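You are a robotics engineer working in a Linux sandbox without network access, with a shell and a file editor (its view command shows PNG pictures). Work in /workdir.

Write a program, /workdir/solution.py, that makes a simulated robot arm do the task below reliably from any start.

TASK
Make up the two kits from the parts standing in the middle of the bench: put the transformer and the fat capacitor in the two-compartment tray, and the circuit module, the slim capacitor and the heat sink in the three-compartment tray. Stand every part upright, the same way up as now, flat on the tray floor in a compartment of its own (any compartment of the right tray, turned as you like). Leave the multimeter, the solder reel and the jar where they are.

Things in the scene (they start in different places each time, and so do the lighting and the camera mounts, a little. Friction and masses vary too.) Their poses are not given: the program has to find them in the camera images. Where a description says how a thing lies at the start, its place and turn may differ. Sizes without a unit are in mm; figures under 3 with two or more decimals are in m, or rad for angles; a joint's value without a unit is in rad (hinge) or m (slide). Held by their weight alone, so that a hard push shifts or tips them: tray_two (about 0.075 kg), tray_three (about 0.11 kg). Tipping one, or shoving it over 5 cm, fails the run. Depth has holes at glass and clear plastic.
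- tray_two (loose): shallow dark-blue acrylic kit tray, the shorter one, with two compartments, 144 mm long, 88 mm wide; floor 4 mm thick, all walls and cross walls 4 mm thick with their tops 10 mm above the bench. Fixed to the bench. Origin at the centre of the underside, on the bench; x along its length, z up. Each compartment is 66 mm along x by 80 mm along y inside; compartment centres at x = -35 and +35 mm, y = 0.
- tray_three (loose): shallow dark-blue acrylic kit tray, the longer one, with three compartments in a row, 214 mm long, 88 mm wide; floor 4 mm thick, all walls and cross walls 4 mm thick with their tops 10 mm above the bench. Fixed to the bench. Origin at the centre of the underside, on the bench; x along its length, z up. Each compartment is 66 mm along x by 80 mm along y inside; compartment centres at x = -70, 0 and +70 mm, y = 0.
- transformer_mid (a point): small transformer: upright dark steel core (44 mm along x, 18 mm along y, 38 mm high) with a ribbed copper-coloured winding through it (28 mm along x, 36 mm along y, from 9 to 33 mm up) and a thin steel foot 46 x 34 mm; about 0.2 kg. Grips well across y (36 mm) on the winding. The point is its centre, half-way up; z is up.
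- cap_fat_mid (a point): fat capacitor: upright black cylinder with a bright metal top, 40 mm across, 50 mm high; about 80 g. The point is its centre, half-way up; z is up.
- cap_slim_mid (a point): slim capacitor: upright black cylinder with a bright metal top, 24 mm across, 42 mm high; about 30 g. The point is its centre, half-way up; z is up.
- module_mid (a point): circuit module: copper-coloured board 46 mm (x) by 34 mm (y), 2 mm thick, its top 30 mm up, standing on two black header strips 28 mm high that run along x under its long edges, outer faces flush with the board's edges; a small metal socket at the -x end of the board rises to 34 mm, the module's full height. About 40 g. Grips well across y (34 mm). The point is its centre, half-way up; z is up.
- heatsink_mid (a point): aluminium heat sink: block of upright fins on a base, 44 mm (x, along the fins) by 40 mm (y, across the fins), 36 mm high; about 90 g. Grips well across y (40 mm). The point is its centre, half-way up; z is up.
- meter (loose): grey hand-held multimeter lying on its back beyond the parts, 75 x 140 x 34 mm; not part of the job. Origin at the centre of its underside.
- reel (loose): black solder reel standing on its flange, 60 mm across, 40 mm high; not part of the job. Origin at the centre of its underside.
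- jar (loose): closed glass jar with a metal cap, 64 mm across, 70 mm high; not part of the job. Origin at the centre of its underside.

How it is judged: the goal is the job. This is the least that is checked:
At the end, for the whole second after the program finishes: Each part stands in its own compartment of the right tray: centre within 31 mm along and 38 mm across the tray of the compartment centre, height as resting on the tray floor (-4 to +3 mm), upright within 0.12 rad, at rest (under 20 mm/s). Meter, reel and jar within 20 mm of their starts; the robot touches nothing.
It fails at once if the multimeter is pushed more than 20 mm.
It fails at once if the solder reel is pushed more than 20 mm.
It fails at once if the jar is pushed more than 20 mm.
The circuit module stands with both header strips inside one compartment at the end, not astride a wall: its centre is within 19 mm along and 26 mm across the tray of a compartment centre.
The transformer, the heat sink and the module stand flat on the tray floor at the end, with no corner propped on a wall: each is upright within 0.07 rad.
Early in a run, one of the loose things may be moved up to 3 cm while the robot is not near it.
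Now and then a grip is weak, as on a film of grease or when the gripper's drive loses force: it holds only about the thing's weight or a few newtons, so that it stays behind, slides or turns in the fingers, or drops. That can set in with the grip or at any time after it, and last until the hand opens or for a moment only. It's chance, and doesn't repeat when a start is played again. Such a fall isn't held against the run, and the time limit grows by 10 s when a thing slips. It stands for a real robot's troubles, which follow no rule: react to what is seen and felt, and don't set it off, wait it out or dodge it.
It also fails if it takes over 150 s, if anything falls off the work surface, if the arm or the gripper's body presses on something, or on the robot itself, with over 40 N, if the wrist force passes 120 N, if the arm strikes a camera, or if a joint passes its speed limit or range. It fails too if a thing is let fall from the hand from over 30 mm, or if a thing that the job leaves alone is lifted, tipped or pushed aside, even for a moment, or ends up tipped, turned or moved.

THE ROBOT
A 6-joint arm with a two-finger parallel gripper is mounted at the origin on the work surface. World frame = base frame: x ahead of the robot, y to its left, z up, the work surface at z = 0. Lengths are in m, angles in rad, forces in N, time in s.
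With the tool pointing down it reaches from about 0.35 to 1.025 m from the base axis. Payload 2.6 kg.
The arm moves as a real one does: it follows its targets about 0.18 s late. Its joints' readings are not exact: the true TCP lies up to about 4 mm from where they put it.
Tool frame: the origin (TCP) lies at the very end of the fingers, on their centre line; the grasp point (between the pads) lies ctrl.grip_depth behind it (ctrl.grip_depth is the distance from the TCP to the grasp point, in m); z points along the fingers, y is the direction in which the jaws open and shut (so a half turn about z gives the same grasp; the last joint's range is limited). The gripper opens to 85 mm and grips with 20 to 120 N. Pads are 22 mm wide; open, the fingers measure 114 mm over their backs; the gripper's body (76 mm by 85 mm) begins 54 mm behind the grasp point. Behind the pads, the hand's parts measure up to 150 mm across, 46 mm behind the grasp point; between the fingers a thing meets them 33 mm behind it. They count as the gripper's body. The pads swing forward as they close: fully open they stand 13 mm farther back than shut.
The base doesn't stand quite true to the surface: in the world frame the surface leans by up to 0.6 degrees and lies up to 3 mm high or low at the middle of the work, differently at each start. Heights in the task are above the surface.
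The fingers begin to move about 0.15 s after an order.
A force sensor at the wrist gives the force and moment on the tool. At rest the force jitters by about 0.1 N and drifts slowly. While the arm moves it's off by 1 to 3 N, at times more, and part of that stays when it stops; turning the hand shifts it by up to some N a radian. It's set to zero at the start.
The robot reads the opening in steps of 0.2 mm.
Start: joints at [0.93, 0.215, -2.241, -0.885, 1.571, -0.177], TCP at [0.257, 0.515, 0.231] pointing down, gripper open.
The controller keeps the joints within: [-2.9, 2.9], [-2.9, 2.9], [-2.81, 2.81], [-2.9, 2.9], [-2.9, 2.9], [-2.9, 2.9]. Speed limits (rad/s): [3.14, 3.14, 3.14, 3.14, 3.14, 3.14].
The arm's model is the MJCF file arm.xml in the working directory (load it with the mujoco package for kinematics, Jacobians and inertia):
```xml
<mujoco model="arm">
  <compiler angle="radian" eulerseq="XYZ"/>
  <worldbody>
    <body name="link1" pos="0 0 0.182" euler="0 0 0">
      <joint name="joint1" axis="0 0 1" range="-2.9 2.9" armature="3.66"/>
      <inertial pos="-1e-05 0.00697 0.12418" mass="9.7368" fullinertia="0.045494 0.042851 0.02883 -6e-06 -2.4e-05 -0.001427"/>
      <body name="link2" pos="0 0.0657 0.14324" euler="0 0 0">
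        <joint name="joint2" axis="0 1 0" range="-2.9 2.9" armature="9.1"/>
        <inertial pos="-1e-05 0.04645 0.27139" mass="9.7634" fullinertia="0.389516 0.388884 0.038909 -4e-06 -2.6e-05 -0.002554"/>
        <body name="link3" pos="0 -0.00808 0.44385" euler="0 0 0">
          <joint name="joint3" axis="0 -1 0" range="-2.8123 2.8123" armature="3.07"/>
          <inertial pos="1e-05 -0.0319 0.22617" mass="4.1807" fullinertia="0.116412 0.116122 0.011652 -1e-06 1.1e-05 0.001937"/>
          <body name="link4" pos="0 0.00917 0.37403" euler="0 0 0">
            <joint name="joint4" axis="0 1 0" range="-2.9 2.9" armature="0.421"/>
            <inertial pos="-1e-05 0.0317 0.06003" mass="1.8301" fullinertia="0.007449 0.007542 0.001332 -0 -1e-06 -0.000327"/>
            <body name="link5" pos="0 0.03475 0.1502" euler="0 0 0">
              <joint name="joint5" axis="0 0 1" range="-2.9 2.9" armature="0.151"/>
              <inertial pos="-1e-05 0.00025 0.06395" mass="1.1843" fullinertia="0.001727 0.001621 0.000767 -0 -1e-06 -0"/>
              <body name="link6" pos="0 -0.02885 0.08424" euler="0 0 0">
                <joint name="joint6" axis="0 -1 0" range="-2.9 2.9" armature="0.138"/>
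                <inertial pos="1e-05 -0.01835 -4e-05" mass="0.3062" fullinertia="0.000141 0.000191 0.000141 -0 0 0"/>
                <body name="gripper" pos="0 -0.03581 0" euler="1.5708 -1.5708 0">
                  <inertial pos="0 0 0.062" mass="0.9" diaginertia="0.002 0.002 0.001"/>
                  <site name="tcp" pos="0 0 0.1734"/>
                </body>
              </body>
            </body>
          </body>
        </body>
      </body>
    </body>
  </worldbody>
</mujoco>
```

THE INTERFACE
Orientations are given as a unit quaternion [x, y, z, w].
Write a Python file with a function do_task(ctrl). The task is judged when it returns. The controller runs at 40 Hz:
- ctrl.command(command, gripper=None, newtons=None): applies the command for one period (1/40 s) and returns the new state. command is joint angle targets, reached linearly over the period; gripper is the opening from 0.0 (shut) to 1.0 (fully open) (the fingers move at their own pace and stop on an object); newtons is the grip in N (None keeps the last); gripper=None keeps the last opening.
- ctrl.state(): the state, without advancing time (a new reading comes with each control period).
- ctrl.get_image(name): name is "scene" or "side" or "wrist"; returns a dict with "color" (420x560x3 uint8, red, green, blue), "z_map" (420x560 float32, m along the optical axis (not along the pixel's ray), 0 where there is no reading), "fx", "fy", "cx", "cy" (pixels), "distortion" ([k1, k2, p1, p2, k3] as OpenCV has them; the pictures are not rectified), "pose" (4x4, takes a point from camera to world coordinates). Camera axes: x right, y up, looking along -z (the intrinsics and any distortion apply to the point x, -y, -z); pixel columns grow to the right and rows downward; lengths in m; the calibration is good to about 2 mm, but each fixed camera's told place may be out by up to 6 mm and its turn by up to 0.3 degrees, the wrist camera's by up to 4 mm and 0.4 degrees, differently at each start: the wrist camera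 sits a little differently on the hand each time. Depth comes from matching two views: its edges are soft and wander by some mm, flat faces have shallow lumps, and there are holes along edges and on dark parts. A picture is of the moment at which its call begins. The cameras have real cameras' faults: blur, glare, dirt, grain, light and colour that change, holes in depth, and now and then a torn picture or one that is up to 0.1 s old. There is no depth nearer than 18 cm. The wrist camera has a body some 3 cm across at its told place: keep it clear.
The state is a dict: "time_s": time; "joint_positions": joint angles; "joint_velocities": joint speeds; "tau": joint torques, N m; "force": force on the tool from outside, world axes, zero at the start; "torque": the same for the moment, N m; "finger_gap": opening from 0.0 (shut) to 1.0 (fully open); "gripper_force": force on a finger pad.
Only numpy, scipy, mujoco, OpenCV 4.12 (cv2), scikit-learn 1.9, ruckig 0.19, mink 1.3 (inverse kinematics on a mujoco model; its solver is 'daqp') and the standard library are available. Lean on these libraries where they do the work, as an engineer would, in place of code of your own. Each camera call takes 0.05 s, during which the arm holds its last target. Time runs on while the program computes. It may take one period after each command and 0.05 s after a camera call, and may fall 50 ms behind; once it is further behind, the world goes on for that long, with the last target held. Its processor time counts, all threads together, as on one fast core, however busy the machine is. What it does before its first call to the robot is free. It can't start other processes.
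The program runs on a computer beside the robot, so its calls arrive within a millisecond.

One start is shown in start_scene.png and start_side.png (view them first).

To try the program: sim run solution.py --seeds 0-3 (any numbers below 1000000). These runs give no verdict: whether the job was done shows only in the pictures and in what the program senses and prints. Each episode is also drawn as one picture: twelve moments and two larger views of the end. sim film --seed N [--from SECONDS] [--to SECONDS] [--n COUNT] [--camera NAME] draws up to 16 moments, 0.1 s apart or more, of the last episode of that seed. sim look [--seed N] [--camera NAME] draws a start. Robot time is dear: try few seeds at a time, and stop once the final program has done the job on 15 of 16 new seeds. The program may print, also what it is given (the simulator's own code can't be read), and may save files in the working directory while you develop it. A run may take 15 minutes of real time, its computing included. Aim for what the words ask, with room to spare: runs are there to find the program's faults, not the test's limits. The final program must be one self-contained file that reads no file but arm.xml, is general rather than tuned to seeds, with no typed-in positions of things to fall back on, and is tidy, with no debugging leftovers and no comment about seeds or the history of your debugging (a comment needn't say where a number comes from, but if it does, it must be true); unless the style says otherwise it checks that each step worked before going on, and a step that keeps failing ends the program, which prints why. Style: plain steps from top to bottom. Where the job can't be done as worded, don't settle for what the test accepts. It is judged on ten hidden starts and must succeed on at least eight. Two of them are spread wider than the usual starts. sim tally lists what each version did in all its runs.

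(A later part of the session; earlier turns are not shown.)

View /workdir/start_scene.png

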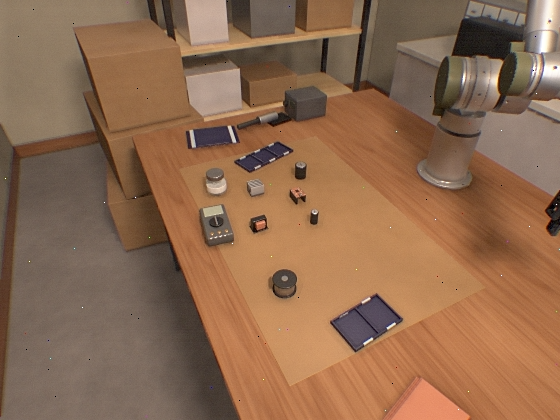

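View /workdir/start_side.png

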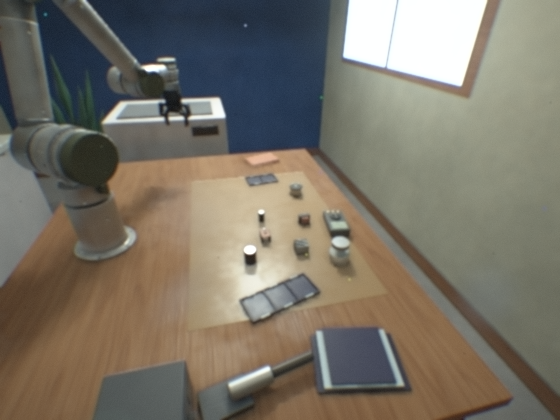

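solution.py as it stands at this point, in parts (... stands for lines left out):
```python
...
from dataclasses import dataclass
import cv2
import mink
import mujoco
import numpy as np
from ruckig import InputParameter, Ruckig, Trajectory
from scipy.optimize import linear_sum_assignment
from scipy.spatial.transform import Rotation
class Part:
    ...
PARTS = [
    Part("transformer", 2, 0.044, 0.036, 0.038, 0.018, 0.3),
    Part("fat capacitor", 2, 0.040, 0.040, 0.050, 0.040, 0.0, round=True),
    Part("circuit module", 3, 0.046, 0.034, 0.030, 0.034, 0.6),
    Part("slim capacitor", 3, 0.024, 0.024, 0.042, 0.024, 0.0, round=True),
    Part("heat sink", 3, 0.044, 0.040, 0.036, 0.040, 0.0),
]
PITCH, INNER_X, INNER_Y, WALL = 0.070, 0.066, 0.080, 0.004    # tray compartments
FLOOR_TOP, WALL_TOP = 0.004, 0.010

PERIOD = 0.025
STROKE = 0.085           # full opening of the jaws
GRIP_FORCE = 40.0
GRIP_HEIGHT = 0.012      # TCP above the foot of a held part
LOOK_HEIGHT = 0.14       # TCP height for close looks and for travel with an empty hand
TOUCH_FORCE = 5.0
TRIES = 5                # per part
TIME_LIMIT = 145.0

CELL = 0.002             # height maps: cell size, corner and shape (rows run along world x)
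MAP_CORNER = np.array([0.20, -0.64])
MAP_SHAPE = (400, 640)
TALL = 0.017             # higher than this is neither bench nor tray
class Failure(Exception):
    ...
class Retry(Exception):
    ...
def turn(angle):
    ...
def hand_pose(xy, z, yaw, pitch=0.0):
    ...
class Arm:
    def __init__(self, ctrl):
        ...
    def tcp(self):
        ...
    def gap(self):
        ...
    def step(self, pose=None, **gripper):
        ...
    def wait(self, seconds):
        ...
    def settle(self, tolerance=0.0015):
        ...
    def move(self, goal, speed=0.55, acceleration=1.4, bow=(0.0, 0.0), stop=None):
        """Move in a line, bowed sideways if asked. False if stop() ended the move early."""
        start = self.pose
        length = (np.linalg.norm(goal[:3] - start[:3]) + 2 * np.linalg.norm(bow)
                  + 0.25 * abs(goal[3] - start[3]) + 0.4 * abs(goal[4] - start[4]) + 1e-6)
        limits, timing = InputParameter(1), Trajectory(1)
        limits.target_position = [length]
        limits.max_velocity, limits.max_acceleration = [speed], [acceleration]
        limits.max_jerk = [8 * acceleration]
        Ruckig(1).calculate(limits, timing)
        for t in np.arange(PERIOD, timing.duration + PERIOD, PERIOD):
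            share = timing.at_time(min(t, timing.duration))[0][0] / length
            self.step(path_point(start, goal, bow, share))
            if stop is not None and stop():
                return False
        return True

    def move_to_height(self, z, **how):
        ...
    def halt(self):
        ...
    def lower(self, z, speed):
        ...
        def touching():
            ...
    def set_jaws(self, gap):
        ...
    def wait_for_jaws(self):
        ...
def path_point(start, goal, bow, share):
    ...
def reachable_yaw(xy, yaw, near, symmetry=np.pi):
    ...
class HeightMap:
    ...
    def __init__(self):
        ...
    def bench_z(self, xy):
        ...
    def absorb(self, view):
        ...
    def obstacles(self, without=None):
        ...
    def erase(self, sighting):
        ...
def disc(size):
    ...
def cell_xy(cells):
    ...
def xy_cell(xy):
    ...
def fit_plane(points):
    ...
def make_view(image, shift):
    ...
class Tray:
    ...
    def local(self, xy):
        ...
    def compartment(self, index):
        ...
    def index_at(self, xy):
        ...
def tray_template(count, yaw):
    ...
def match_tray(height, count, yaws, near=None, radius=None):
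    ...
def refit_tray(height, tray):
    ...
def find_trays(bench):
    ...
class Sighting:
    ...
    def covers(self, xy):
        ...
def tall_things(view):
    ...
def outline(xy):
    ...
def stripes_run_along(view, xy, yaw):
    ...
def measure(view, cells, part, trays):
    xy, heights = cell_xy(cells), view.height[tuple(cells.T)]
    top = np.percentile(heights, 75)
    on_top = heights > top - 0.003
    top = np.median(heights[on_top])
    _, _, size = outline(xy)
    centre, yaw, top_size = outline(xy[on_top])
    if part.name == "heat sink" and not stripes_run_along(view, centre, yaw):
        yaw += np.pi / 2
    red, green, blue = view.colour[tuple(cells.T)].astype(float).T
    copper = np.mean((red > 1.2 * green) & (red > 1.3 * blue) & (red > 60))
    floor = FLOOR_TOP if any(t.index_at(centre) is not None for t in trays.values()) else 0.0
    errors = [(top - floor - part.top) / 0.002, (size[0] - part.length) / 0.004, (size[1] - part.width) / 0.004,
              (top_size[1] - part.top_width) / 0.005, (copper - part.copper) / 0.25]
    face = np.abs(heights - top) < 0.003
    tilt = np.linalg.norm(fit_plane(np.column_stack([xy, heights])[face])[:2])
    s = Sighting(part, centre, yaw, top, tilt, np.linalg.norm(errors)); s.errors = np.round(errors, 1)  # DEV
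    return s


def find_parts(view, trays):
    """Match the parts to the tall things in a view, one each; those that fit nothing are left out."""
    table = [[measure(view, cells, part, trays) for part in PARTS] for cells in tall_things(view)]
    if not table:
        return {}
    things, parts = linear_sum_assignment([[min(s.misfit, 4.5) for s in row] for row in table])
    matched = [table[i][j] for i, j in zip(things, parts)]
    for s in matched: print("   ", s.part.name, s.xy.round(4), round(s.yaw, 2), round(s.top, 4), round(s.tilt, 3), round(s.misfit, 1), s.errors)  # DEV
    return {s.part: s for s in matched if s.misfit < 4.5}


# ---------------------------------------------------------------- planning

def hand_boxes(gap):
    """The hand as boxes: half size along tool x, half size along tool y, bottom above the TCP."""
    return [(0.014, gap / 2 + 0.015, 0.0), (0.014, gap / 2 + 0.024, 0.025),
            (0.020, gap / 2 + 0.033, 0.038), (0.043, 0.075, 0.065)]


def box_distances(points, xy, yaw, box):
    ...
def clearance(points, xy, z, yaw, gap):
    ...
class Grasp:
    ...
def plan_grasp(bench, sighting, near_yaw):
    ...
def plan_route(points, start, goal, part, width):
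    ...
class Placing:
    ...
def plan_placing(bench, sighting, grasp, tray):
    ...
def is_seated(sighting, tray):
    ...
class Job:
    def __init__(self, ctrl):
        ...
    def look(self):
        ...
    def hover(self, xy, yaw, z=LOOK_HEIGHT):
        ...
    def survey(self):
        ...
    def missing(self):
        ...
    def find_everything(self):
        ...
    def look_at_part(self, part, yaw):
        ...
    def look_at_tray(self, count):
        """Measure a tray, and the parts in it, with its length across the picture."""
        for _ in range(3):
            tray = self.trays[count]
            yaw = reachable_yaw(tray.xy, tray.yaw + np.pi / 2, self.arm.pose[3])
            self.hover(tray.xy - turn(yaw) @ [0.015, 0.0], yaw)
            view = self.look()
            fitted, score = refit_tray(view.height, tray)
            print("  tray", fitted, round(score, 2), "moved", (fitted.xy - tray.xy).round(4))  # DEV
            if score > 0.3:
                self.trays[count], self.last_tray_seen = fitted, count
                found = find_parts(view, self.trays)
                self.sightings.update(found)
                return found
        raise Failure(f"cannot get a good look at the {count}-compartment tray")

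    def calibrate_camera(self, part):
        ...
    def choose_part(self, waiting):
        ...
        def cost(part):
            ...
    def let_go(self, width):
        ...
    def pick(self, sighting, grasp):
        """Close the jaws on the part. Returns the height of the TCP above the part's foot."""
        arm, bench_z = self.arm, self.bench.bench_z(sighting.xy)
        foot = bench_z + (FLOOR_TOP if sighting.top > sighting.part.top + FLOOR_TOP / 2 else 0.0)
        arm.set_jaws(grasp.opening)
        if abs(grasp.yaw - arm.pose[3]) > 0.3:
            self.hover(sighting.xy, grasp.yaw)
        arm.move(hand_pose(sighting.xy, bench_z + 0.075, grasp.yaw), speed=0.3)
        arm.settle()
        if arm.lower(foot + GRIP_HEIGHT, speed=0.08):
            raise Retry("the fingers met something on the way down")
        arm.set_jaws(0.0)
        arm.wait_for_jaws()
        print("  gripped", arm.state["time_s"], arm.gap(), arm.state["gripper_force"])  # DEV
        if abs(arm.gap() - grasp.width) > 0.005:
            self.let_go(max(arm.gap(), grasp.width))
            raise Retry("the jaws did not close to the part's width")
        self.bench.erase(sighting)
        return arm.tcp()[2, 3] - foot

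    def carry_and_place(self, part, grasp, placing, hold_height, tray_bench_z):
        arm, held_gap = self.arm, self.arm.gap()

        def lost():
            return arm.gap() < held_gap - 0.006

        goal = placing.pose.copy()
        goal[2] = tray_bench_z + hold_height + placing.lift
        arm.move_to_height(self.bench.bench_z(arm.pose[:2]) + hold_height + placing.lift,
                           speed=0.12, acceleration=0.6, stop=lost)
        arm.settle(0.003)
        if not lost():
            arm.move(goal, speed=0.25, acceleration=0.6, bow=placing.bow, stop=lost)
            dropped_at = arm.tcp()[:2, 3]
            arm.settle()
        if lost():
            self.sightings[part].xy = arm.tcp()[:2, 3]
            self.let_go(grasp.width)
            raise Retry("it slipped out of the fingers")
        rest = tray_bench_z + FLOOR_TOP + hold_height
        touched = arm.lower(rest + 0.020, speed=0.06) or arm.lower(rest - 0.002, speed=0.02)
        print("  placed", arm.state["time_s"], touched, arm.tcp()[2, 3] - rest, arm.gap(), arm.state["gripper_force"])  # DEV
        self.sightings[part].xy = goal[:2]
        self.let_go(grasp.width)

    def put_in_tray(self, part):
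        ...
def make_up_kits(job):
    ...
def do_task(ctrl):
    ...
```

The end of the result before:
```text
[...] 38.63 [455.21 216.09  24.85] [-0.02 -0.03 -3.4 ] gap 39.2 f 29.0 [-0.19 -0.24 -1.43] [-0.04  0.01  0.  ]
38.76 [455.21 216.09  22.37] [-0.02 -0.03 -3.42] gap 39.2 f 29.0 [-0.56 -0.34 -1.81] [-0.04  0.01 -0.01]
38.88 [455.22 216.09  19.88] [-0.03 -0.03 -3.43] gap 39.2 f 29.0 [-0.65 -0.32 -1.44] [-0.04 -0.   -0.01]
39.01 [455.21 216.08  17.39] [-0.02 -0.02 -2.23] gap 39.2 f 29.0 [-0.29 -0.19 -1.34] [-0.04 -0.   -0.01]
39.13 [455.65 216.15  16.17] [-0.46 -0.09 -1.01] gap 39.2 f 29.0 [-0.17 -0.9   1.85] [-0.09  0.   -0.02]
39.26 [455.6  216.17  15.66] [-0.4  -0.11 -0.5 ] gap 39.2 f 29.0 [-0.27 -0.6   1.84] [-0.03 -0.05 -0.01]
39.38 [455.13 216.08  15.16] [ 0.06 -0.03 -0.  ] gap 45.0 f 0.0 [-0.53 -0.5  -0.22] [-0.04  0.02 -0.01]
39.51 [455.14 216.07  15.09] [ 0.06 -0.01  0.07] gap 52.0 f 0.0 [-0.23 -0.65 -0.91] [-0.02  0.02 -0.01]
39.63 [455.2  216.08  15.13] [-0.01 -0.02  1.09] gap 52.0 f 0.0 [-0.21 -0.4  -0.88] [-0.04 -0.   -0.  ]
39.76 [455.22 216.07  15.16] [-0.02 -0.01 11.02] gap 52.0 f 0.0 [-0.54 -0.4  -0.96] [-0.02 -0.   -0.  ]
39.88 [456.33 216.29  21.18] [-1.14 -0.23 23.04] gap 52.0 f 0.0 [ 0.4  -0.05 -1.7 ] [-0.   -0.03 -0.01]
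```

```bash
cd /workdir; cat > lag.py <<'E'
import sys,pickle,numpy as np
np.set_printoptions(precision=4,suppress=True,linewidth=200)
log,ims=pickle.load(open(sys.argv[1],'rb'))
Q=np.array([l[0] for l in log]);P=np.array([l[2]['joint_positions'] for l in log]);V=np.array([l[2]['joint_velocities'] for l in log])
A=np.gradient(V,axis=0)*40
for j in range(6):
    X=np.c_[V[:,j],A[:,j],np.tanh(V[:,j]/.02)]; y=(Q-P)[:,j]; c=np.linalg.lstsq(X,y,rcond=None)[0]; print(j,c,np.std(y-X@c))
for t in (47.6,47.8,48,48.2,46.6):
    i=np.argmin([abs(l[2]['time_s']-t) for l in log]); print(t,(Q-P)[i],V[i],(Q-P)[i]/V[i])
E
python lag.py data/rd6e171.pkl
cat > smap.py <<'E'
import sys,pickle,numpy as np,cv2,solution as S
def draw(b):
    h=np.nan_to_num(b.height,nan=-1); c=cv2.applyColorMap(np.clip((h+.005)/.06*255,0,255).astype(np.uint8),cv2.COLORMAP_TURBO); c[h==-1]=0
    return np.vstack([c[::-1,::-1],b.colour[::-1,::-1,::-1]])
if __name__=='__main__':
    log,ims=pickle.load(open(sys.argv[1],'rb')); b=S.HeightMap()
    for t,n,im in ims[:4]: b.absorb(S.make_view(im,np.zeros(2)))
    cv2.imwrite('m.png',cv2.resize(draw(b),None,fx=2,fy=2,interpolation=0))
E
python smap.py data/rd6e171.pkl
```

View /workdir/m.png

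```text
0 [0.1693 0.011  0.0027] 0.002316924848046837
1 [0.1601 0.011  0.0034] 0.004684583068181612
2 [0.1765 0.0096 0.002 ] 0.003707376777344422
3 [0.1747 0.0091 0.0014] 0.0044334762600725585
4 [ 0.1967  0.0023 -0.0013] 0.0009242543359377884
5 [0.1746 0.0096 0.0016] 0.0030159795392706223
47.6 [-0.0002  0.0531  0.0033 -0.0473  0.     -0.    ] [-0.002   0.2431  0.0029 -0.222   0.0002  0.0018] [ 0.1047  0.2183  1.1281  0.2132  0.1876 -0.0009]
47.8 [-0.0001  0.0605  0.0101 -0.0552  0.      0.    ] [ 0.0006  0.352   0.0038 -0.3145  0.0007  0.0032] [-0.2043  0.1717  2.6709  0.1755  0.0495  0.0005]
48 [-0.0002  0.0591  0.0133 -0.0522  0.      0.    ] [-0.0015  0.3534  0.0469 -0.3044  0.0015 -0.0011] [ 0.1     0.1671  0.2835  0.1714  0.0186 -0.0037]
48.2 [-0.0001  0.0482  0.0137 -0.0411  0.      0.    ] [ 0.0006  0.3335  0.0578 -0.2687 -0.0012 -0.0004] [-0.2126  0.1444  0.2364  0.153  -0.0184 -0.022 ]
46.6 [ 0.0012  0.1642 -0.0125 -0.1599  0.      0.0016] [ 0.0038  0.8472 -0.0428 -0.8584 -0.0012  0.009 ] [ 0.3074  0.1938  0.2931  0.1863 -0.028   0.1803]
```

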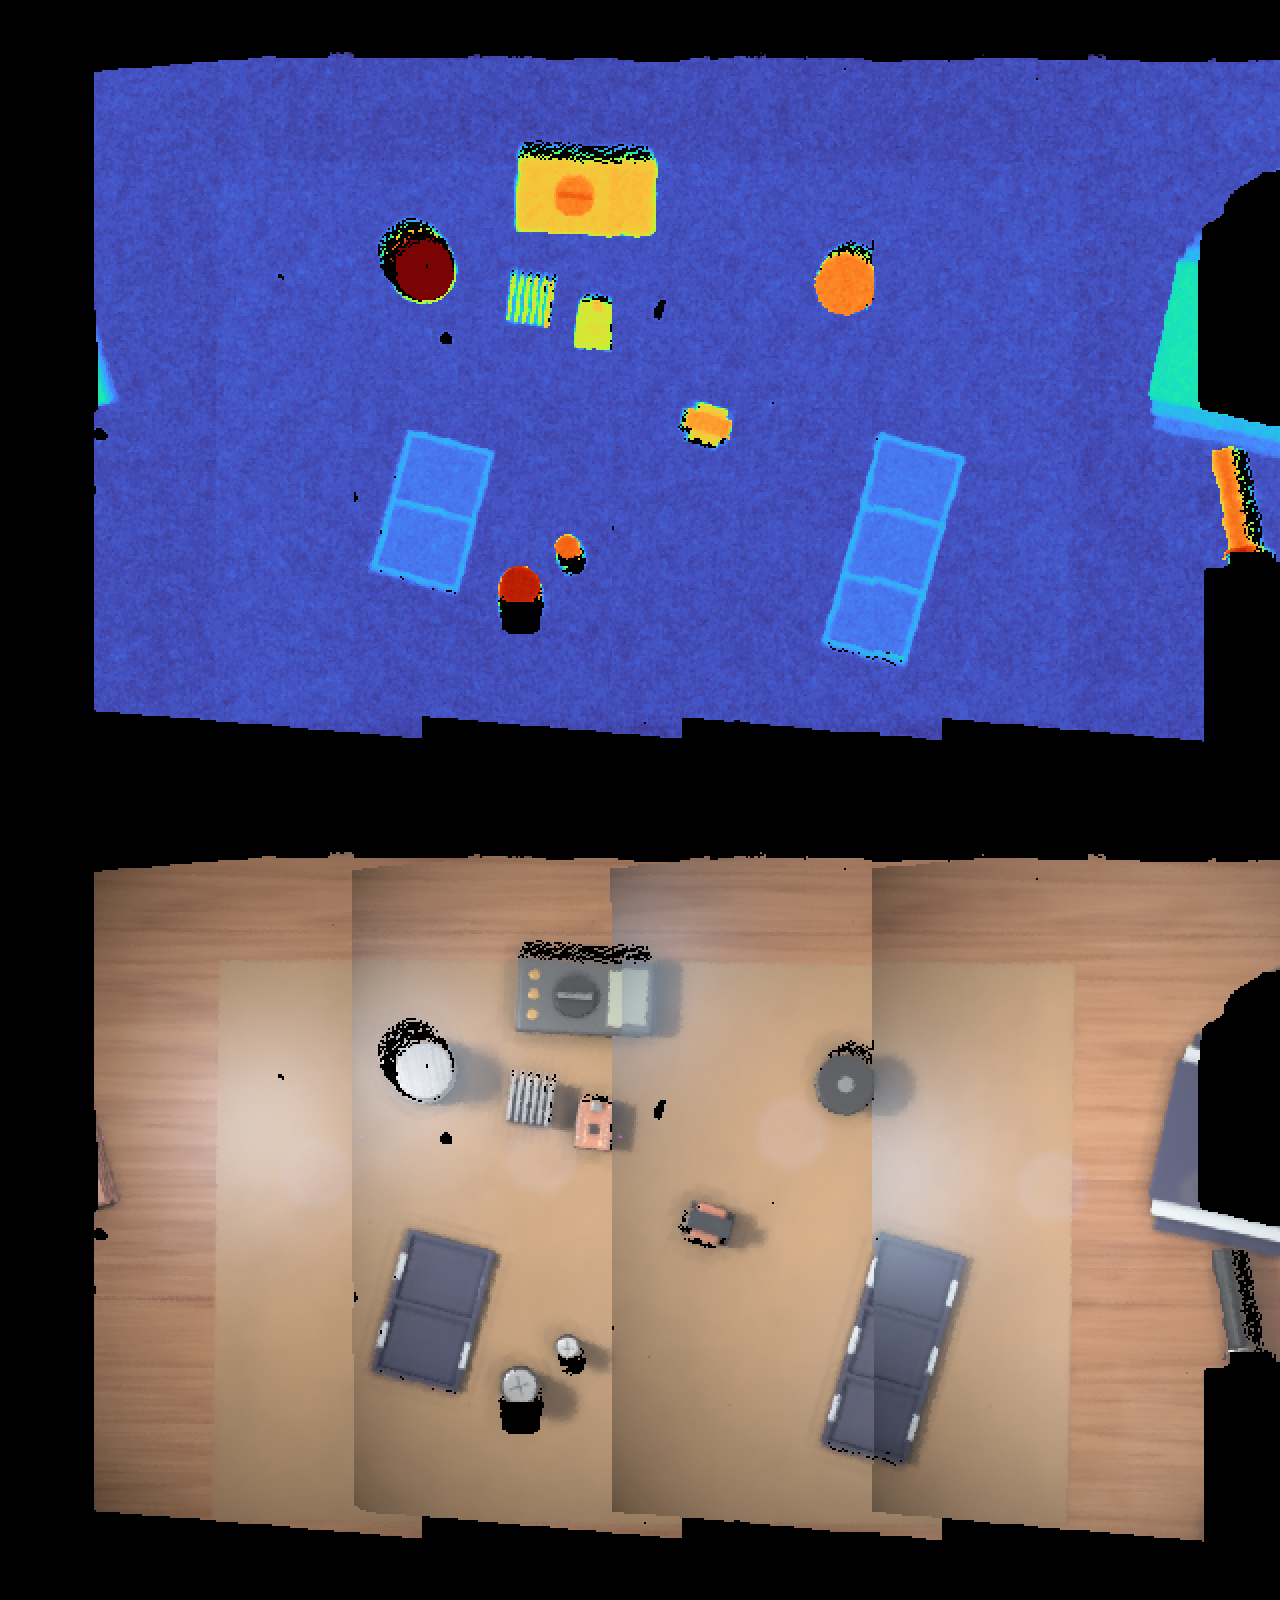

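```bash
cd /workdir; python - <<'E'
s=open('solution.py').read()
def rep(a,b):
    global s
    assert s.count(a)==1,a
    s=s.replace(a,b)
rep("""        length = (np.linalg.norm(goal[:3] - start[:3]) + 2 * np.linalg.norm(bow)
                  + 0.25 * abs(goal[3] - start[3]) + 0.4 * abs(goal[4] - start[4]) + 1e-6)
""","""        travel = np.linalg.norm(goal[:3] - start[:3]) + 2 * np.linalg.norm(bow)
        turning = abs(goal[3] - start[3]) + 1.6 * abs(goal[4] - start[4])
        length = max(travel, speed * (turning + travel / 0.35) / JOINT_SPEED, 1e-6)
""")
rep("PERIOD = 0.025\n","PERIOD = 0.025\nJOINT_SPEED = 2.2        # what a move may ask of the first and last joints together\n")
rep("""    errors = [(top - floor - part.top) / 0.002, (size""","""    excess = top - floor - part.top
    blur = 0.003 if part.name == "heat sink" and excess < 0 else 0.0    # fins blend with their gaps
    errors = [excess / (0.002 + blur), (size""")
rep("""                found = find_parts(view, self.trays)
""","""                found = {part: sighting for part, sighting in find_parts(view, self.trays).items()
                         if fitted.index_at(sighting.xy) is not None}
""")
rep("""# ---------------------------------------------------------------- planning
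""",'''class SlipWatch:
    """Follows a held part in the wrist camera's colour picture; it is too near for depth."""
    SEARCH = 30          # pixels

    def __init__(self, arm, sighting):
        self.ctrl = arm.ctrl
        image = self.ctrl.get_image("wrist")
        tcp = arm.tcp()
        part = sighting.part
        corners = np.array([[x * part.length / 2, y * part.width / 2, GRIP_HEIGHT - part.top, 1.0]
                            for x in (-0.8, 1.2) for y in (-0.7, 0.7)])
        x, y, z, _ = np.linalg.inv(image["pose"]) @ tcp @ corners.T
        cols, rows = image["cx"] - image["fx"] * x / z, image["cy"] + image["fy"] * y / z
        self.rows = int(rows.min()), min(int(rows.max()), len(image["color"]) - self.SEARCH)
        self.cols = int(cols.min()), int(cols.max())
        self.patch = self.cut(image, 0)
        print("  watch", arm.state["time_s"], self.rows, self.cols)  # DEV

    def cut(self, image, margin):
        grey = cv2.cvtColor(image["color"], cv2.COLOR_RGB2GRAY).astype(np.float32)
        detail = cv2.GaussianBlur(grey, (0, 0), 1.5) - cv2.GaussianBlur(grey, (0, 0), 6)
        return detail[self.rows[0] - margin:self.rows[1] + margin, self.cols[0] - margin:self.cols[1] + margin]

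    def shift(self):
        scores = cv2.matchTemplate(self.cut(self.ctrl.get_image("wrist"), self.SEARCH), self.patch, cv2.TM_CCOEFF_NORMED)
        row, col = np.unravel_index(scores.argmax(), scores.shape)
        return int(row - self.SEARCH), int(col - self.SEARCH), round(float(scores.max()), 2), round(float(scores[self.SEARCH, self.SEARCH]), 2)


# ---------------------------------------------------------------- planning
''')
rep("""        arm.move(hand_pose(sighting.xy, bench_z + 0.075, grasp.yaw), speed=0.3)
""","""        arm.move(hand_pose(sighting.xy, bench_z + 0.070, grasp.yaw), speed=0.3, acceleration=0.8)
""")
rep("speed=0.08):","speed=0.08 if grasp.room > 0.009 else 0.04):")
rep("""        def lost():
            return arm.gap() < held_gap - 0.006
""","""        watch, ticks, seen = SlipWatch(arm, self.sightings[part]), [0], []

        def lost():
            ticks[0] += 1
            if ticks[0] % 14 == 0:
                seen.append((round(arm.state["time_s"], 1), *watch.shift(), round(arm.state["gripper_force"])))
            return arm.gap() < held_gap - 0.006
""")
rep("""        if lost():
            self.sight""","""        print("   ", *seen)  # DEV
        if lost():
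            self.sight""")
rep("""            dropped_at = arm.tcp()[:2, 3]
""","")
rep("for s in matched: print(","for s in [s for s in matched if 2.6 < s.misfit < 6]: print(")
open('solution.py','w').write(s)
E
cat solution.py wrap.txt > dev.py; sim run dev.py --seeds 3-8 > o.txt; grep -v -e 'tray Tray.*moved \[ *-\?0.\(00[0-4]\)\? \+-\?0.\(00[0-4]\)\? *\]' -e watch -e gripped -e 'seated?' o.txt | cut -c1-330
```

```text
seed 3: stopped at 100.30 s: the program stopped with an error, or used up its computing time (100.3 s, 2.77 s of it while the program computed)
  peaks (forces smoothed over 0.04 s; joint_speed as a share of its limit): {'wrist_N': 10.67, 'joint_speed': 0.7}
  printed:
    Traceback (most recent call last):
      File "/workdir/dev.py", line 804, in do_task
        pickle.dump((r.log,r.ims),open(name,'wb')); print(name)
        ~~~~~~~~~~~^^^^^^^^^^^^^^^^^^^^^^^^^^^^^^^
    OSError: [Errno 27] File too large
    tray 3 Tray(count=3, xy=array([0.445, 0.313]), yaw=-0.20943951023931956) 0.76519895
    tray 2 Tray(count=2, xy=array([ 0.451, -0.387]), yaw=0.043633231299858244) 0.7420957
        slim capacitor [0.6454 0.079 ] 0.0 0.0377 0.037 6.0 [-2.2  4.  -2.4 -2.4  1.9]
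    shift [-0.0004 -0.0006]
       14.875 Grasp(yaw=-1.5184364492350668, width=0.024, opening=0.032, room=0.0010850566272498103) Placing(index=0, pose=array([ 0.3787,  0.3282,  0.    , -0.2182,  0.    ]), lift=0.027999999999999997, bow=array([-0., -0.]), cost=0.03190081087820732)
        (18.6, 0, 0, 1.0, 1.0, 40) (19.0, 0, 0, 0.99, 0.99, 40) (19.4, 0, 1, 0.95, 0.95, 40) (19.8, 0, 0, 0.91, 0.91, 40) (20.2, -1, 0, 0.7, 0.69, 40)
      placed 22.3583 True 0.00013595210816561357 0.022735011709601877 40.8703887462616
    slim capacitor: in its tray
       27.4167 Grasp(yaw=0.8552113334772214, width=0.034, opening=0.056, room=0.019) Placing(index=1, pose=array([ 0.447 ,  0.311 ,  0.    , -0.2182,  0.    ]), lift=0.027999999999999997, bow=array([-0., -0.]), cost=0.031220132469929534)
        (30.5, -4, 0, 0.88, 0.36, 1)
    circuit module: it slipped out of the fingers
       35.65 Grasp(yaw=0.8552113334772214, width=0.034, opening=0.056, room=0.019) Placing(index=1, pose=array([ 0.447 ,  0.311 ,  0.    , -0.2182,  0.    ]), lift=0.027999999999999997, bow=array([-0., -0.]), cost=0.031220132469929534)
        (38.8, 0, 0, 1.0, 1.0, 44) (39.2, 0, 0, 0.99, 0.99, 44) (39.6, -25, 5, 0.4, -0.05, 0)
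    circuit module: it slipped out of the fingers
       45.675 Grasp(yaw=0.7330382858376184, width=0.034, opening=0.056, room=0.019) Placing(index=1, pose=array([ 0.447 ,  0.311 ,  0.    , -0.2182,  0.    ]), lift=0.027999999999999997, bow=array([-0., -0.]), cost=0.030853613327010726)
        (48.8, 0, 0, 1.0, 1.0, 43) (49.2, 0, 0, 0.99, 0.99, 43) (49.6, 0, 0, 0.99, 0.99, 43) (50.0, 0, 0, 0.95, 0.95, 43) (50.4, 0, 1, 0.81, 0.8, 43) (50.8, 0, 1, 0.73, 0.71, 43)
      placed 53.1583 True -6.157094489449809e-05 0.032893208430913354 43.665109276771545
    circuit module: in its tray
       58.6917 Grasp(yaw=-1.5009831567151233, width=0.04, opening=0.062, room=0.019) Placing(index=2, pose=array([ 0.5153,  0.2978,  0.    , -0.2182,  0.    ]), lift=0.027999999999999997, bow=array([-0.,  0.]), cost=0.031848451000647496)
        (62.0, 0, 0, 1.0, 1.0, 42) (62.4, 0, 0, 0.99, 0.99, 42) (62.8, 0, 0, 0.99, 0.99, 42) (63.2, 3, 0, 0.92, 0.92, 42) (63.6, 0, 0, 0.87, 0.87, 42) (64.0, -30, 0, 0.75, 0.67, 42) (64.4, -26, 0, 0.78, 0.64, 42) (64.8, -23, 0, 0.8, 0.73, 42) (65.2, -2, 0, 0.89, 0.89, 42)
      placed 67.0167 True -0.00011951786642244375 0.03893975409836065 43.006460666656494
    heat sink: in its tray
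       74.7 Grasp(yaw=-0.21816615649929133, width=0.04, opening=0.054202046655110574, room=0.0071010233275552856) Placing(index=0, pose=array([ 0.42  , -0.3905,  0.    ,  0.0436,  0.    ]), lift=0.027999999999999997, bow=array([ 0., -0.]), cost=0.028785398163397445)
        (78.4, 0, 0, 1.0, 1.0, 41) (78.8, 0, 0, 1.0, 1.0, 41) (79.2, 0, 0, 0.99, 0.99, 41) (79.6, 0, 0, 0.98, 0.98, 41) (80.0, 0, 0, 0.97, 0.97, 41) (80.4, 0, 0, 0.95, 0.95, 41) (80.8, 0, 0, 0.92, 0.92, 41) (81.2, 0, 0, 0.91, 0.91, 41)
      placed 82.9667 True 0.0002907798362220323 0.03893975409836065 41.66355550289154
    fat capacitor: in its tray
       88.8667 Grasp(yaw=0.5934119456780721, width=0.036, opening=0.057999999999999996, room=0.019) Placing(index=1, pose=array([ 0.49  , -0.3875,  0.    ,  0.0436,  0.    ]), lift=0.027999999999999997, bow=array([ 0., -0.]), cost=0.029649336143134638)
        (92.0, 0, 0, 1.0, 1.0, 43) (92.4, 0, 0, 0.98, 0.98, 43) (92.8, 0, 0, 0.97, 0.97, 43) (93.2, 0, 1, 0.86, 0.84, 43) (93.6, 0, 1, 0.69, 0.64, 43) (94.0, 1, 2, 0.53, 0.45, 43) (94.4, 2, 2, 0.38, 0.31, 43) (94.8, 2, 1, 0.31, 0.25, 43) (95.2, 2, 9, 0.39, 0.32, 43)
      placed 96.975 True 0.0006058109601159763 0.03482810304449649 43.2084846496582
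    transformer: in its tray
    Both kits are made up.
seed 4: stopped at 83.13 s: the program stopped with an error, or used up its computing time (83.13 s, 2.6 s of it while the program computed)
  peaks (forces smoothed over 0.04 s; joint_speed as a share of its limit): {'wrist_N': 6.47, 'joint_speed': 0.7}
  printed:
    Traceback (most recent call last):
      File "/workdir/dev.py", line 804, in do_task
        pickle.dump((r.log,r.ims),open(name,'wb')); print(name)
        ~~~~~~~~~~~^^^^^^^^^^^^^^^^^^^^^^^^^^^^^^^
    OSError: [Errno 27] File too large
    tray 3 Tray(count=3, xy=array([ 0.593, -0.385]), yaw=-0.2007128639793479) 0.7540019
    tray 2 Tray(count=2, xy=array([0.507, 0.409]), yaw=-0.26179938779914946) 0.7447859
    shift [-0.0005 -0.0004]
       15.5167 Grasp(yaw=-2.1642082724729685, width=0.04, opening=0.062, room=0.019) Placing(index=0, pose=array([ 0.5264, -0.373 ,  0.    , -0.2007,  0.    ]), lift=0.027999999999999997, bow=array([0., 0.]), cost=0.03389048622548086)
        (18.6, 0, 0, 1.0, 1.0, 41) (19.0, 0, 0, 0.99, 0.99, 41) (19.4, -2, 0, 0.98, 0.98, 41) (19.8, -5, 0, 0.89, 0.88, 41) (20.2, 30, 1, 0.8, 0.79, 41) (20.6, 7, 0, 0.92, 0.9, 41)
      placed 22.825 True -0.00011755795979460568 0.03918161592505855 41.86539173126221
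    heat sink: in its tray
       28.15 Grasp(yaw=-1.5707963267948966, width=0.034, opening=0.056, room=0.019) Placing(index=2, pose=array([ 0.6636, -0.401 ,  0.    , -0.2007,  0.    ]), lift=0.027999999999999997, bow=array([0., 0.]), cost=0.03211025038844664)
        (31.2, 0, 0, 1.0, 1.0, 41) (31.6, 0, 0, 0.94, 0.94, 41) (32.0, 0, 0, 0.94, 0.94, 41) (32.4, 0, 0, 0.94, 0.94, 41) (32.8, 0, 0, 0.83, 0.83, 41) (33.2, 0, 0, 0.75, 0.75, 41) (33.6, 0, 0, 0.69, 0.69, 41) (34.0, 1, 0, 0.73, 0.7, 41)
      placed 36.2667 True 0.00045011099788385897 0.03313507025761125 41.000686436891556
    circuit module: in its tray
       41.6833 Grasp(yaw=-1.7715091907742448, width=0.024, opening=0.046, room=0.019) Placing(index=1, pose=array([ 0.595 , -0.387 ,  0.    , -0.2007,  0.    ]), lift=0.05553128099441529, bow=array([-0.0397,  0.005 ]), cost=0.06424366996686183)
        (45.0, 0, 0, 1.0, 1.0, 40) (45.4, 0, 0, 0.99, 0.99, 40) (45.8, 0, 0, 0.99, 0.99, 40) (46.2, 0, 0, 0.98, 0.98, 40) (46.6, 0, 0, 0.97, 0.97, 40) (47.0, 0, 0, 0.97, 0.97, 40) (47.4, 0, 0, 0.96, 0.96, 40) (47.8, 0, 0, 0.92, 0.92, 40) (48.2, 0, -1, 0.85, 0.84, 40) (48.6, -2, -2, 0.59, 0.53, 40)
      placed 51.1333 True 0.00016797140873973937 0.022735011709601877 40.67076623439789
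    slim capacitor: in its tray
      tray Tray(count=2, xy=array([0.499, 0.423]), yaw=-0.2530727415391778) 0.76 moved [-0.008  0.014]
       58.55 Grasp(yaw=1.5707963267948966, width=0.036, opening=0.05299999999999997, room=0.008499999999999987) Placing(index=0, pose=array([0.4651, 0.4318, 0.    , 2.8885, 0.    ]), lift=0.027999999999999997, bow=array([-0.,  0.]), cost=0.03195317075576715)
        (62.4, 0, 0, 0.99, 0.99, 39) (62.8, 0, 0, 0.97, 0.97, 39) (63.2, 0, 0, 0.95, 0.95, 39) (63.6, 1, 0, 0.85, 0.84, 39) (64.0, 1, 0, 0.79, 0.79, 39) (64.4, 0, 0, 0.69, 0.69, 39)
      placed 66.45 True -0.00024044932312578676 0.03652113583138173 38.8652004468895
    transformer: in its tray
       71.825 Grasp(yaw=1.3177235852557188, width=0.04, opening=0.062, room=0.019) Placing(index=1, pose=array([0.5328, 0.4139, 0.    , 2.8798, 0.    ]), lift=0.027999999999999997, bow=array([-0., -0.]), cost=0.03268620904160477)
        (74.9, 0, 0, 1.0, 1.0, 40) (75.3, 0, 0, 0.99, 0.99, 40) (75.7, 0, 0, 0.98, 0.98, 40) (76.1, 0, 0, 0.98, 0.98, 40) (76.5, 0, 0, 0.97, 0.97, 40) (76.9, 0, 0, 0.95, 0.95, 40) (77.3, 0, 0, 0.93, 0.93, 40) (77.7, 0, 0, 0.92, 0.92, 40)
      placed 79.8 True 0.0004335711131190287 0.03893975409836065 40.805906653404236
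    fat capacitor: in its tray
    Both kits are made up.
seed 5: stopped at 81.17 s: the program stopped with an error, or used up its computing time (81.17 s, 3.04 s of it while the program computed)
  peaks (forces smoothed over 0.04 s; joint_speed as a share of its limit): {'wrist_N': 8.91, 'joint_speed': 0.7}
  printed:
    Traceback (most recent call last):
      File "/workdir/dev.py", line 804, in do_task
        pickle.dump((r.log,r.ims),open(name,'wb')); print(name)
        ~~~~~~~~~~~^^^^^^^^^^^^^^^^^^^^^^^^^^^^^^^
    OSError: [Errno 27] File too large
    tray 3 Tray(count=3, xy=array([0.555, 0.379]), yaw=-0.28797932657906433) 0.7589281
    tray 2 Tray(count=2, xy=array([ 0.575, -0.227]), yaw=-0.13962634015954636) 0.6926532
        heat sink [ 0.7435 -0.0604] -0.28 0.0343 0.044 4.1 [-0.3  3.8 -1.1 -1.1  0. ]
    shift [-0.0032  0.0008]
       17.7083 Grasp(yaw=0.2792526803190927, width=0.034, opening=0.05035815795642533, room=0.008179078978212663) Placing(index=0, pose=array([ 0.4879,  0.3949,  0.    , -0.288 ,  0.    ]), lift=0.027999999999999997, bow=array([-0.,  0.]), cost=0.02970169602069447)
        (21.4, 0, 0, 1.0, 1.0, 41) (21.8, 1, 0, 0.93, 0.93, 41) (22.2, 0, 0, 0.91, 0.91, 41) (22.6, 1, 1, 0.56, 0.55, 41) (23.0, 0, 1, 0.4, 0.4, 41)
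      placed 25.1917 True -0.0006396049835914672 0.033376932084309134 41.619140953116585
    circuit module: in its tray
        transformer [ 0.6524 -0.0832] -0.93 0.0376 0.015 3.1 [-0.2 -2.9 -1.   0.3 -0.4]
       30.4 Grasp(yaw=-2.3038346126325147, width=0.04, opening=0.05550375036174008, room=0.007751875180870039) Placing(index=1, pose=array([ 0.555,  0.375,  0.   , -0.288,  0.   ]), lift=0.027999999999999997, bow=array([-0., -0.]), cost=0.03404756585816035)
        (34.1, 0, 0, 1.0, 1.0, 42) (34.5, 0, 0, 0.99, 0.99, 42) (34.9, -1, 0, 0.98, 0.98, 42) (35.3, 1, 0, 0.87, 0.87, 42) (35.7, 3, -24, 0.8, 0.62, 42) (36.1, 2, -1, 0.88, 0.85, 42) (36.5, 13, 22, 0.79, 0.74, 42)
      placed 38.475 True 4.172440576874839e-05 0.03918161592505855 41.94172203540802
    heat sink: in its tray
        transformer [ 0.6507 -0.0812] -0.93 0.0376 0.044 3.9 [-0.2 -1.9 -3.3  0.2  0.3]
       43.6 Grasp(yaw=-1.8587756533739608, width=0.024, opening=0.046, room=0.019) Placing(index=2, pose=array([ 0.6221,  0.3551,  0.    , -0.288 ,  0.    ]), lift=0.027999999999999997, bow=array([-0.,  0.]), cost=0.032712388980384685)
        (46.8, -6, 1, 0.98, 0.22, 1) (47.2, -24, 2, 0.82, 0.07, 42) (47.6, -24, 2, 0.83, 0.06, 42) (48.0, -24, 3, 0.7, 0.02, 42) (48.4, -24, 2, 0.61, 0.04, 42) (48.8, -24, 2, 0.58, 0.08, 42) (49.2, -23, 2, 0.71, -0.04, 42)
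      placed 50.5917 True 0.013246124487139514 0.02225128805620609 42.85042762756348
    slim capacitor: in its tray
       57.4167 Grasp(yaw=-1.9722220547535922, width=0.04, opening=0.062, room=0.01442610810828824) Placing(index=0, pose=array([ 0.5403, -0.2241,  0.    , -0.1396,  0.    ]), lift=0.027999999999999997, bow=array([ 0., -0.]), cost=0.03349778714378213)
        (60.5, 0, 0, 0.99, 0.99, 41) (60.9, 0, 0, 0.98, 0.98, 41) (61.3, 0, 0, 0.96, 0.96, 41) (61.7, 1, 0, 0.69, 0.68, 41) (62.1, 0, 0, 0.77, 0.77, 41) (62.5, 0, 0, 0.78, 0.78, 41)
      placed 64.65 True 0.003318957658676505 0.038697892271662766 45.62027871608734
    fat capacitor: in its tray
       70.2667 Grasp(yaw=-0.8901179185171081, width=0.036, opening=0.05134994972281449, room=0.007674974861407246) Placing(index=1, pose=array([ 0.6096, -0.2362,  0.    , -0.1484,  0.    ]), lift=0.027999999999999997, bow=array([ 0., -0.]), cost=0.030225294796292768)
        (73.9, 0, 0, 1.0, 1.0, 42) (74.3, 0, 0, 0.99, 0.99, 42) (74.7, 0, 0, 0.95, 0.95, 42) (75.1, -30, 4, 0.33, 0.31, 42) (75.5, 18, 6, 0.26, -0.09, 42)
      placed 77.8417 True 0.0002575308202134186 0.03506996487119438 42.64548361301422
    transformer: in its tray
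    Both kits are made up.
seed 6: stopped at 84.22 s: the program stopped with an error, or used up its computing time (84.22 s, 2.47 s of it while the program computed)
  peaks (forces smoothed over 0.04 s; joint_speed as a share of its limit): {'wrist_N': 9.93, 'joint_speed': 0.7}
  printed:
    Traceback (most recent call last):
      File "/workdir/dev.py", line 804, in do_task
        pickle.dump((r.log,r.ims),open(name,'wb')); print(name)
        ~~~~~~~~~~~^^^^^^^^^^^^^^^^^^^^^^^^^^^^^^^
    OSError: [Errno 27] File too large
    tray 3 Tray(count=3, xy=array([ 0.431, -0.355]), yaw=-0.10471975511965978) 0.7713224
    tray 2 Tray(count=2, xy=array([0.523, 0.295]), yaw=-0.08726646259971649) 0.7587683
        fat capacitor [0.585  0.1304] -1.57 0.0498 0.02 2.7 [-0.1 -1.1 -1.9 -1.6  0. ]
        heat sink [0.472 0.017] 1.57 0.0353 0.01 2.7 [-0.1 -0.7 -2.  -1.6  0. ]
        transformer [0.6048 0.0422] -0.98 0.0377 0.018 2.8 [-0.1 -1.8 -2.1  0.2  0.4]
    shift [-0.0002  0.0008]
       15.2417 Grasp(yaw=-1.658062789394613, width=0.04, opening=0.062, room=0.019) Placing(index=0, pose=array([ 0.4901,  0.2977,  0.    , -0.0785,  0.    ]), lift=0.027999999999999997, bow=array([-0., -0.]), cost=0.0327385689191646)
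        (18.5, 0, 0, 0.99, 0.99, 40) (18.9, 0, 0, 0.99, 0.99, 40) (19.3, 0, 0, 0.99, 0.99, 40) (19.7, 0, 0, 0.95, 0.95, 41) (20.1, 0, 0, 0.9, 0.9, 41) (20.5, 0, 0, 0.69, 0.69, 41)
      placed 22.6333 True -2.0659531675321086e-05 0.03893975409836065 41.002981066703796
    fat capacitor: in its tray
       29.7333 Grasp(yaw=-1.0471975511965979, width=0.034, opening=0.056, room=0.019) Placing(index=0, pose=array([ 0.3614, -0.3471,  0.    , -0.1134,  0.    ]), lift=0.027999999999999997, bow=array([ 0., -0.]), cost=0.030801253449450897)
        (32.9, 0, 0, 0.97, 0.97, 44) (33.3, 0, 0, 0.9, 0.9, 44) (33.7, 0, 0, 0.92, 0.92, 44) (34.1, 0, 0, 0.8, 0.8, 44) (34.5, 1, 0, 0.59, 0.55, 44)
      placed 37.1083 True -0.00010074192098459556 0.03265134660421545 44.91904556751251
    circuit module: in its tray
       42.1167 Grasp(yaw=-1.6842427281745278, width=0.024, opening=0.046, room=0.019) Placing(index=1, pose=array([ 0.431 , -0.355 ,  0.    , -0.1134,  0.    ]), lift=0.027999999999999997, bow=array([ 0., -0.]), cost=0.032712388980384685)
        (45.1, 0, 0, 0.99, 0.99, 41) (45.5, 0, 0, 0.99, 0.99, 41) (45.9, 0, 0, 0.99, 0.99, 41) (46.3, 0, 0, 0.97, 0.97, 41) (46.7, 0, 0, 0.93, 0.93, 41) (47.1, 0, -1, 0.7, 0.69, 41) (47.5, 0, -1, 0.55, 0.54, 41)
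      placed 49.5833 True 0.0001842176890968633 0.02249314988290398 41.89329743385315
    slim capacitor: in its tray
       57.6167 Grasp(yaw=-0.9424777960769379, width=0.036, opening=0.057999999999999996, room=0.019) Placing(index=1, pose=array([ 0.5599,  0.2919,  0.    , -0.0873,  0.    ]), lift=0.027999999999999997, bow=array([-0., -0.]), cost=0.030565634000431663)
        (61.9, 0, 0, 0.91, 0.91, 44) (62.3, 0, 0, 0.85, 0.85, 44) (62.7, 0, 0, 0.82, 0.82, 44) (63.1, 1, 0, 0.76, 0.76, 44) (63.5, 1, 0, 0.52, 0.51, 44) (63.9, 30, -5, 0.14, 0.03, 44)
      placed 65.7667 True 0.00015371753181894765 0.03482810304449649 44.117780327796936
    transformer: in its tray
       73.1417 Grasp(yaw=-1.7278759594743862, width=0.04, opening=0.062, room=0.019) Placing(index=2, pose=array([ 0.5006, -0.3629,  0.    , -0.1134,  0.    ]), lift=0.027999999999999997, bow=array([0., 0.]), cost=0.03284328867428426)
        (76.3, 0, 0, 0.99, 0.99, 42) (76.7, 0, 0, 0.98, 0.98, 42) (77.1, 0, 0, 0.98, 0.98, 42) (77.5, 0, 0, 0.96, 0.96, 42) (77.9, -2, 0, 0.88, 0.88, 42) (78.3, -13, 0, 0.83, 0.81, 42) (78.7, 17, 23, 0.83, 0.79, 42)
      placed 80.8917 True 0.00034695952629272206 0.03893975409836065 43.036015033721924
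    heat sink: in its tray
    Both kits are made up.
seed 7: stopped at 100.68 s: the program stopped with an error, or used up its computing time (100.68 s, 3.16 s of it while the program computed)
  peaks (forces smoothed over 0.04 s; joint_speed as a share of its limit): {'wrist_N': 10.33, 'joint_speed': 0.7}
  printed:
    Traceback (most recent call last):
      File "/workdir/dev.py", line 804, in do_task
        pickle.dump((r.log,r.ims),open(name,'wb')); print(name)
        ~~~~~~~~~~~^^^^^^^^^^^^^^^^^^^^^^^^^^^^^^^
    OSError: [Errno 27] File too large
    tray 3 Tray(count=3, xy=array([0.499, 0.421]), yaw=0.1832595714594046) 0.7520774
    tray 2 Tray(count=2, xy=array([ 0.425, -0.285]), yaw=-0.16580627893946132) 0.7661564
        fat capacitor [ 0.4726 -0.1844] -1.47 0.0499 0.019 2.8 [-0.  -0.6 -2.  -1.8  0. ]
    shift [ 0.0006 -0.0012]
       14.9333 Grasp(yaw=-1.213003830136059, width=0.04, opening=0.062, room=0.019) Placing(index=0, pose=array([ 0.3925, -0.2789,  0.    , -0.1745,  0.    ]), lift=0.027999999999999997, bow=array([ 0., -0.]), cost=0.031115412714809876)
        (18.1, 0, 0, 1.0, 1.0, 41) (18.5, 0, 0, 1.0, 1.0, 41) (18.9, 0, 0, 0.98, 0.98, 41) (19.3, 0, 0, 0.85, 0.85, 41) (19.7, 0, 0, 0.85, 0.85, 41)
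      placed 21.6083 True 8.656088169235049e-05 0.03893975409836065 41.96359634399414
    fat capacitor: in its tray
       26.5583 Grasp(yaw=-2.1642082724729685, width=0.036, opening=0.052193211542274374, room=0.008096605771137189) Placing(index=1, pose=array([ 0.4615, -0.2911,  0.    , -0.1745,  0.    ]), lift=0.027999999999999997, bow=array([ 0., -0.]), cost=0.0339690260418206)
        (30.1, -5, 0, 0.96, 0.82, 8)
    transformer: it slipped out of the fingers
       36.4167 Grasp(yaw=-0.4886921905584123, width=0.034, opening=0.056, room=0.014761364305231044) Placing(index=0, pose=array([0.4322, 0.4082, 0.    , 0.1833, 0.    ]), lift=0.027999999999999997, bow=array([-0.0593, -0.0537]), cost=0.038015855265517214)
        (39.6, 0, 0, 0.99, 0.99, 29) (40.0, 0, 0, 0.85, 0.85, 29) (40.4, 0, 0, 0.85, 0.85, 29) (40.8, 0, -1, 0.84, 0.83, 29) (41.2, 0, -1, 0.8, 0.78, 29) (41.6, 0, -1, 0.78, 0.76, 29) (42.0, 0, -1, 0.74, 0.71, 29) (42.4, 0, -1, 0.7, 0.68, 29) (42.8, 0, -1, 0.74, 0.73, 29)
      placed 45.0083 False -0.0013292567812079256 0.03313507025761125 30.878624618053436
    circuit module: in its tray
        transformer [ 0.5323 -0.0725] 0.93 0.0375 0.05 3.5 [-0.2 -1.2 -3.3  0.4 -0.1]
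       50.2833 Grasp(yaw=1.7540558982543009, width=0.024, opening=0.046, room=0.019) Placing(index=2, pose=array([0.5698, 0.4338, 0.    , 0.1833, 0.    ]), lift=0.027999999999999997, bow=array([-0.,  0.]), cost=0.032712388980384685)
        (53.6, 0, 0, 1.0, 1.0, 41) (54.0, 0, 0, 1.0, 1.0, 41) (54.4, 0, 0, 1.0, 1.0, 41) (54.8, 0, 0, 0.95, 0.95, 41) (55.2, -1, 0, 0.84, 0.84, 41) (55.6, -1, 0, 0.84, 0.84, 41) (56.0, -1, 0, 0.85, 0.85, 41) (56.4, 0, 0, 0.89, 0.89, 41)
      placed 58.6 True 6.191316013358025e-05 0.022735011709601877 41.33175015449524
    slim capacitor: in its tray
       64.25 Grasp(yaw=-2.356194490192345, width=0.04, opening=0.062, room=0.01298875414769142) Placing(index=1, pose=array([0.501 , 0.421 , 0.    , 0.1833, 0.    ]), lift=0.03161442059278488, bow=array([-0., -0.]), cost=0.03923278277774013)
        (67.6, -1, 0, 0.99, 0.99, 7)
    heat sink: it slipped out of the fingers
        circuit module [ 0.7934 -0.0823] 0.51 0.0345 0.019 5.4 [ 2.2  4.2 -0.7 -0.6 -2.4]
       74.1833 Grasp(yaw=-2.3038346126325147, width=0.04, opening=0.062, room=0.01368070811893098) Placing(index=1, pose=array([0.501 , 0.421 , 0.    , 0.1833, 0.    ]), lift=0.03161442059278488, bow=array([-0., -0.]), cost=0.03907570314506064)
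        (77.2, 0, 0, 1.0, 1.0, 40) (77.6, -1, 0, 0.95, 0.95, 40) (78.0, 0, 0, 0.97, 0.97, 40) (78.4, 12, -1, 0.87, 0.86, 40) (78.8, -1, 0, 0.8, 0.8, 40) (79.2, -19, 1, 0.82, 0.79, 40) (79.6, -3, 0, 0.87, 0.86, 40) (80.0, -1, 0, 0.91, 0.91, 40) (80.4, -3, 0, 0.82, 0.82, 40) (80.8, 30, 0, 0.83, 0.76, 40)
      placed 82.6833 True 0.00025644976795083374 0.03942347775175644 40.18859242438339
    heat sink: in its tray
       89.975 Grasp(yaw=0.9773843811168246, width=0.036, opening=0.05113333643123947, room=0.007566668215619737) Placing(index=1, pose=array([ 0.4615, -0.2911,  0.    , -0.1745,  0.    ]), lift=0.027999999999999997, bow=array([ 0., -0.]), cost=0.03145575191894877)
        (93.6, 0, 0, 1.0, 1.0, 44) (94.0, 0, 0, 0.97, 0.97, 44) (94.4, 0, 0, 0.95, 0.95, 44) (94.8, -1, 2, 0.59, 0.54, 44) (95.2, -1, 4, 0.54, 0.24, 44)
      placed 97.3833 True 0.0002955258948311723 0.03482810304449649 44.964455366134644
    transformer: in its tray
    Both kits are made up.
seed 8: stopped at 82.27 s: the program stopped with an error, or used up its computing time (82.27 s, 2.79 s of it while the program computed)
  peaks (forces smoothed over 0.04 s; joint_speed as a share of its limit): {'wrist_N': 7.22, 'joint_speed': 0.7}
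  printed:
    Traceback (most recent call last):
      File "/workdir/dev.py", line 804, in do_task
        pickle.dump((r.log,r.ims),open(name,'wb')); print(name)
        ~~~~~~~~~~~^^^^^^^^^^^^^^^^^^^^^^^^^^^^^^^
    OSError: [Errno 27] File too large
    tray 3 Tray(count=3, xy=array([ 0.539, -0.293]), yaw=-0.08726646259971649) 0.7665377
    tray 2 Tray(count=2, xy=array([0.513, 0.311]), yaw=0.16580627893946132) 0.68984944
    shift [ 0.0006 -0.0012]
        heat sink [0.5629 0.0003] -0.98 0.0353 0.007 3.2 [-0.1 -0.1 -2.4 -2.   0. ]
       15.5583 Grasp(yaw=-0.7330382858376183, width=0.034, opening=0.056, room=0.019) Placing(index=0, pose=array([ 0.4693, -0.2869,  0.    , -0.0873,  0.    ]), lift=0.027999999999999997, bow=array([0., 0.]), cost=0.0299373154697137)
        (18.7, 0, 0, 1.0, 1.0, 44) (19.1, 1, 0, 0.81, 0.79, 44) (19.5, 1, 0, 0.75, 0.73, 44) (19.9, 0, 0, 0.35, 0.35, 44) (20.3, 0, 0, 0.55, 0.55, 44)
      placed 22.8083 True -0.0009250622234380709 0.032893208430913354 44.14242312312126
    circuit module: in its tray
       28.1667 Grasp(yaw=-0.9948376736367678, width=0.04, opening=0.062, room=0.019) Placing(index=1, pose=array([ 0.539 , -0.293 ,  0.    , -0.0873,  0.    ]), lift=0.027999999999999997, bow=array([ 0., -0.]), cost=0.030722713633111152)
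        (31.4, 0, 0, 1.0, 1.0, 42) (31.8, 0, 0, 0.99, 0.99, 42) (32.2, -1, 0, 0.99, 0.99, 42) (32.6, -1, 0, 0.93, 0.93, 42) (33.0, -2, 0, 0.78, 0.77, 41) (33.4, 30, -21, 0.72, 0.58, 41)
      placed 35.6583 True -6.613375981333325e-05 0.03918161592505855 42.17305362224579
    heat sink: in its tray
       40.775 Grasp(yaw=-1.1344640137963142, width=0.024, opening=0.032, room=0.0014597489445862376) Placing(index=2, pose=array([ 0.6087, -0.2991,  0.    , -0.0873,  0.    ]), lift=0.0562077229321003, bow=array([-0.0397,  0.0052]), cost=0.06334931557531728)
        (45.2, 0, 0, 1.0, 1.0, 40) (45.6, 0, 0, 1.0, 1.0, 40) (46.0, 0, 0, 1.0, 1.0, 40) (46.4, 0, 0, 0.98, 0.98, 40) (46.8, 0, 0, 0.9, 0.9, 40) (47.2, 0, 0, 0.88, 0.88, 40) (47.6, 0, 0, 0.84, 0.84, 40) (48.0, 0, 0, 0.8, 0.8, 40) (48.4, 0, 0, 0.83, 0.83, 40)
      placed 50.8917 True 0.0005694282820001353 0.022735011709601877 40.51054894924164
    slim capacitor: in its tray
      tray Tray(count=2, xy=array([0.531, 0.315]), yaw=0.15707963267948966) 0.78 moved [0.018 0.004]
       57.9 Grasp(yaw=-1.9198621771937625, width=0.036, opening=0.057999999999999996, room=0.019) Placing(index=0, pose=array([0.4964, 0.3095, 0.    , 0.1571, 0.    ]), lift=0.027999999999999997, bow=array([-0.,  0.]), cost=0.034230825429619756)
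        (61.0, 0, 0, 1.0, 1.0, 43) (61.4, 0, 0, 0.99, 0.99, 43) (61.8, 0, 0, 0.93, 0.93, 43) (62.2, 4, -2, 0.37, 0.25, 43) (62.6, 3, 0, 0.57, 0.51, 43) (63.0, 1, -1, 0.61, 0.6, 43)
      placed 65.2583 True -0.00030178825224739733 0.03482810304449649 44.043424129486084
    transformer: in its tray
       70.4667 Grasp(yaw=-1.413716694115407, width=0.04, opening=0.054955830807339484, room=0.007477915403669741) Placing(index=1, pose=array([0.5656, 0.3205, 0.    , 0.1571, 0.    ]), lift=0.0368719816505909, bow=array([-0., -0.]), cost=0.04158437063097559)
        (74.1, 0, 0, 1.0, 1.0, 40) (74.5, 0, 0, 1.0, 1.0, 40) (74.9, 0, 0, 0.99, 0.99, 40) (75.3, 0, 0, 0.93, 0.93, 40) (75.7, 0, 0, 0.89, 0.89, 40) (76.1, 0, 0, 0.88, 0.88, 40) (76.5, 0, 0, 0.87, 0.87, 40) (76.9, 0, 0, 0.85, 0.85, 40)
      placed 78.9667 True 0.0003152736088485389 0.03893975409836065 40.84254205226898
    fat capacitor: in its tray
    Both kits are made up.
seed 3 drawn, picture: /workdir/pics/film_12_3.png
seed 4 drawn, picture: /workdir/pics/film_12_4.png
seed 5 drawn, picture: /workdir/pics/film_12_5.png
seed 6 drawn, picture: /workdir/pics/film_12_6.png
seed 7 drawn, picture: /workdir/pics/film_12_7.png
seed 8 drawn, picture: /workdir/pics/film_12_8.png
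6 run
```

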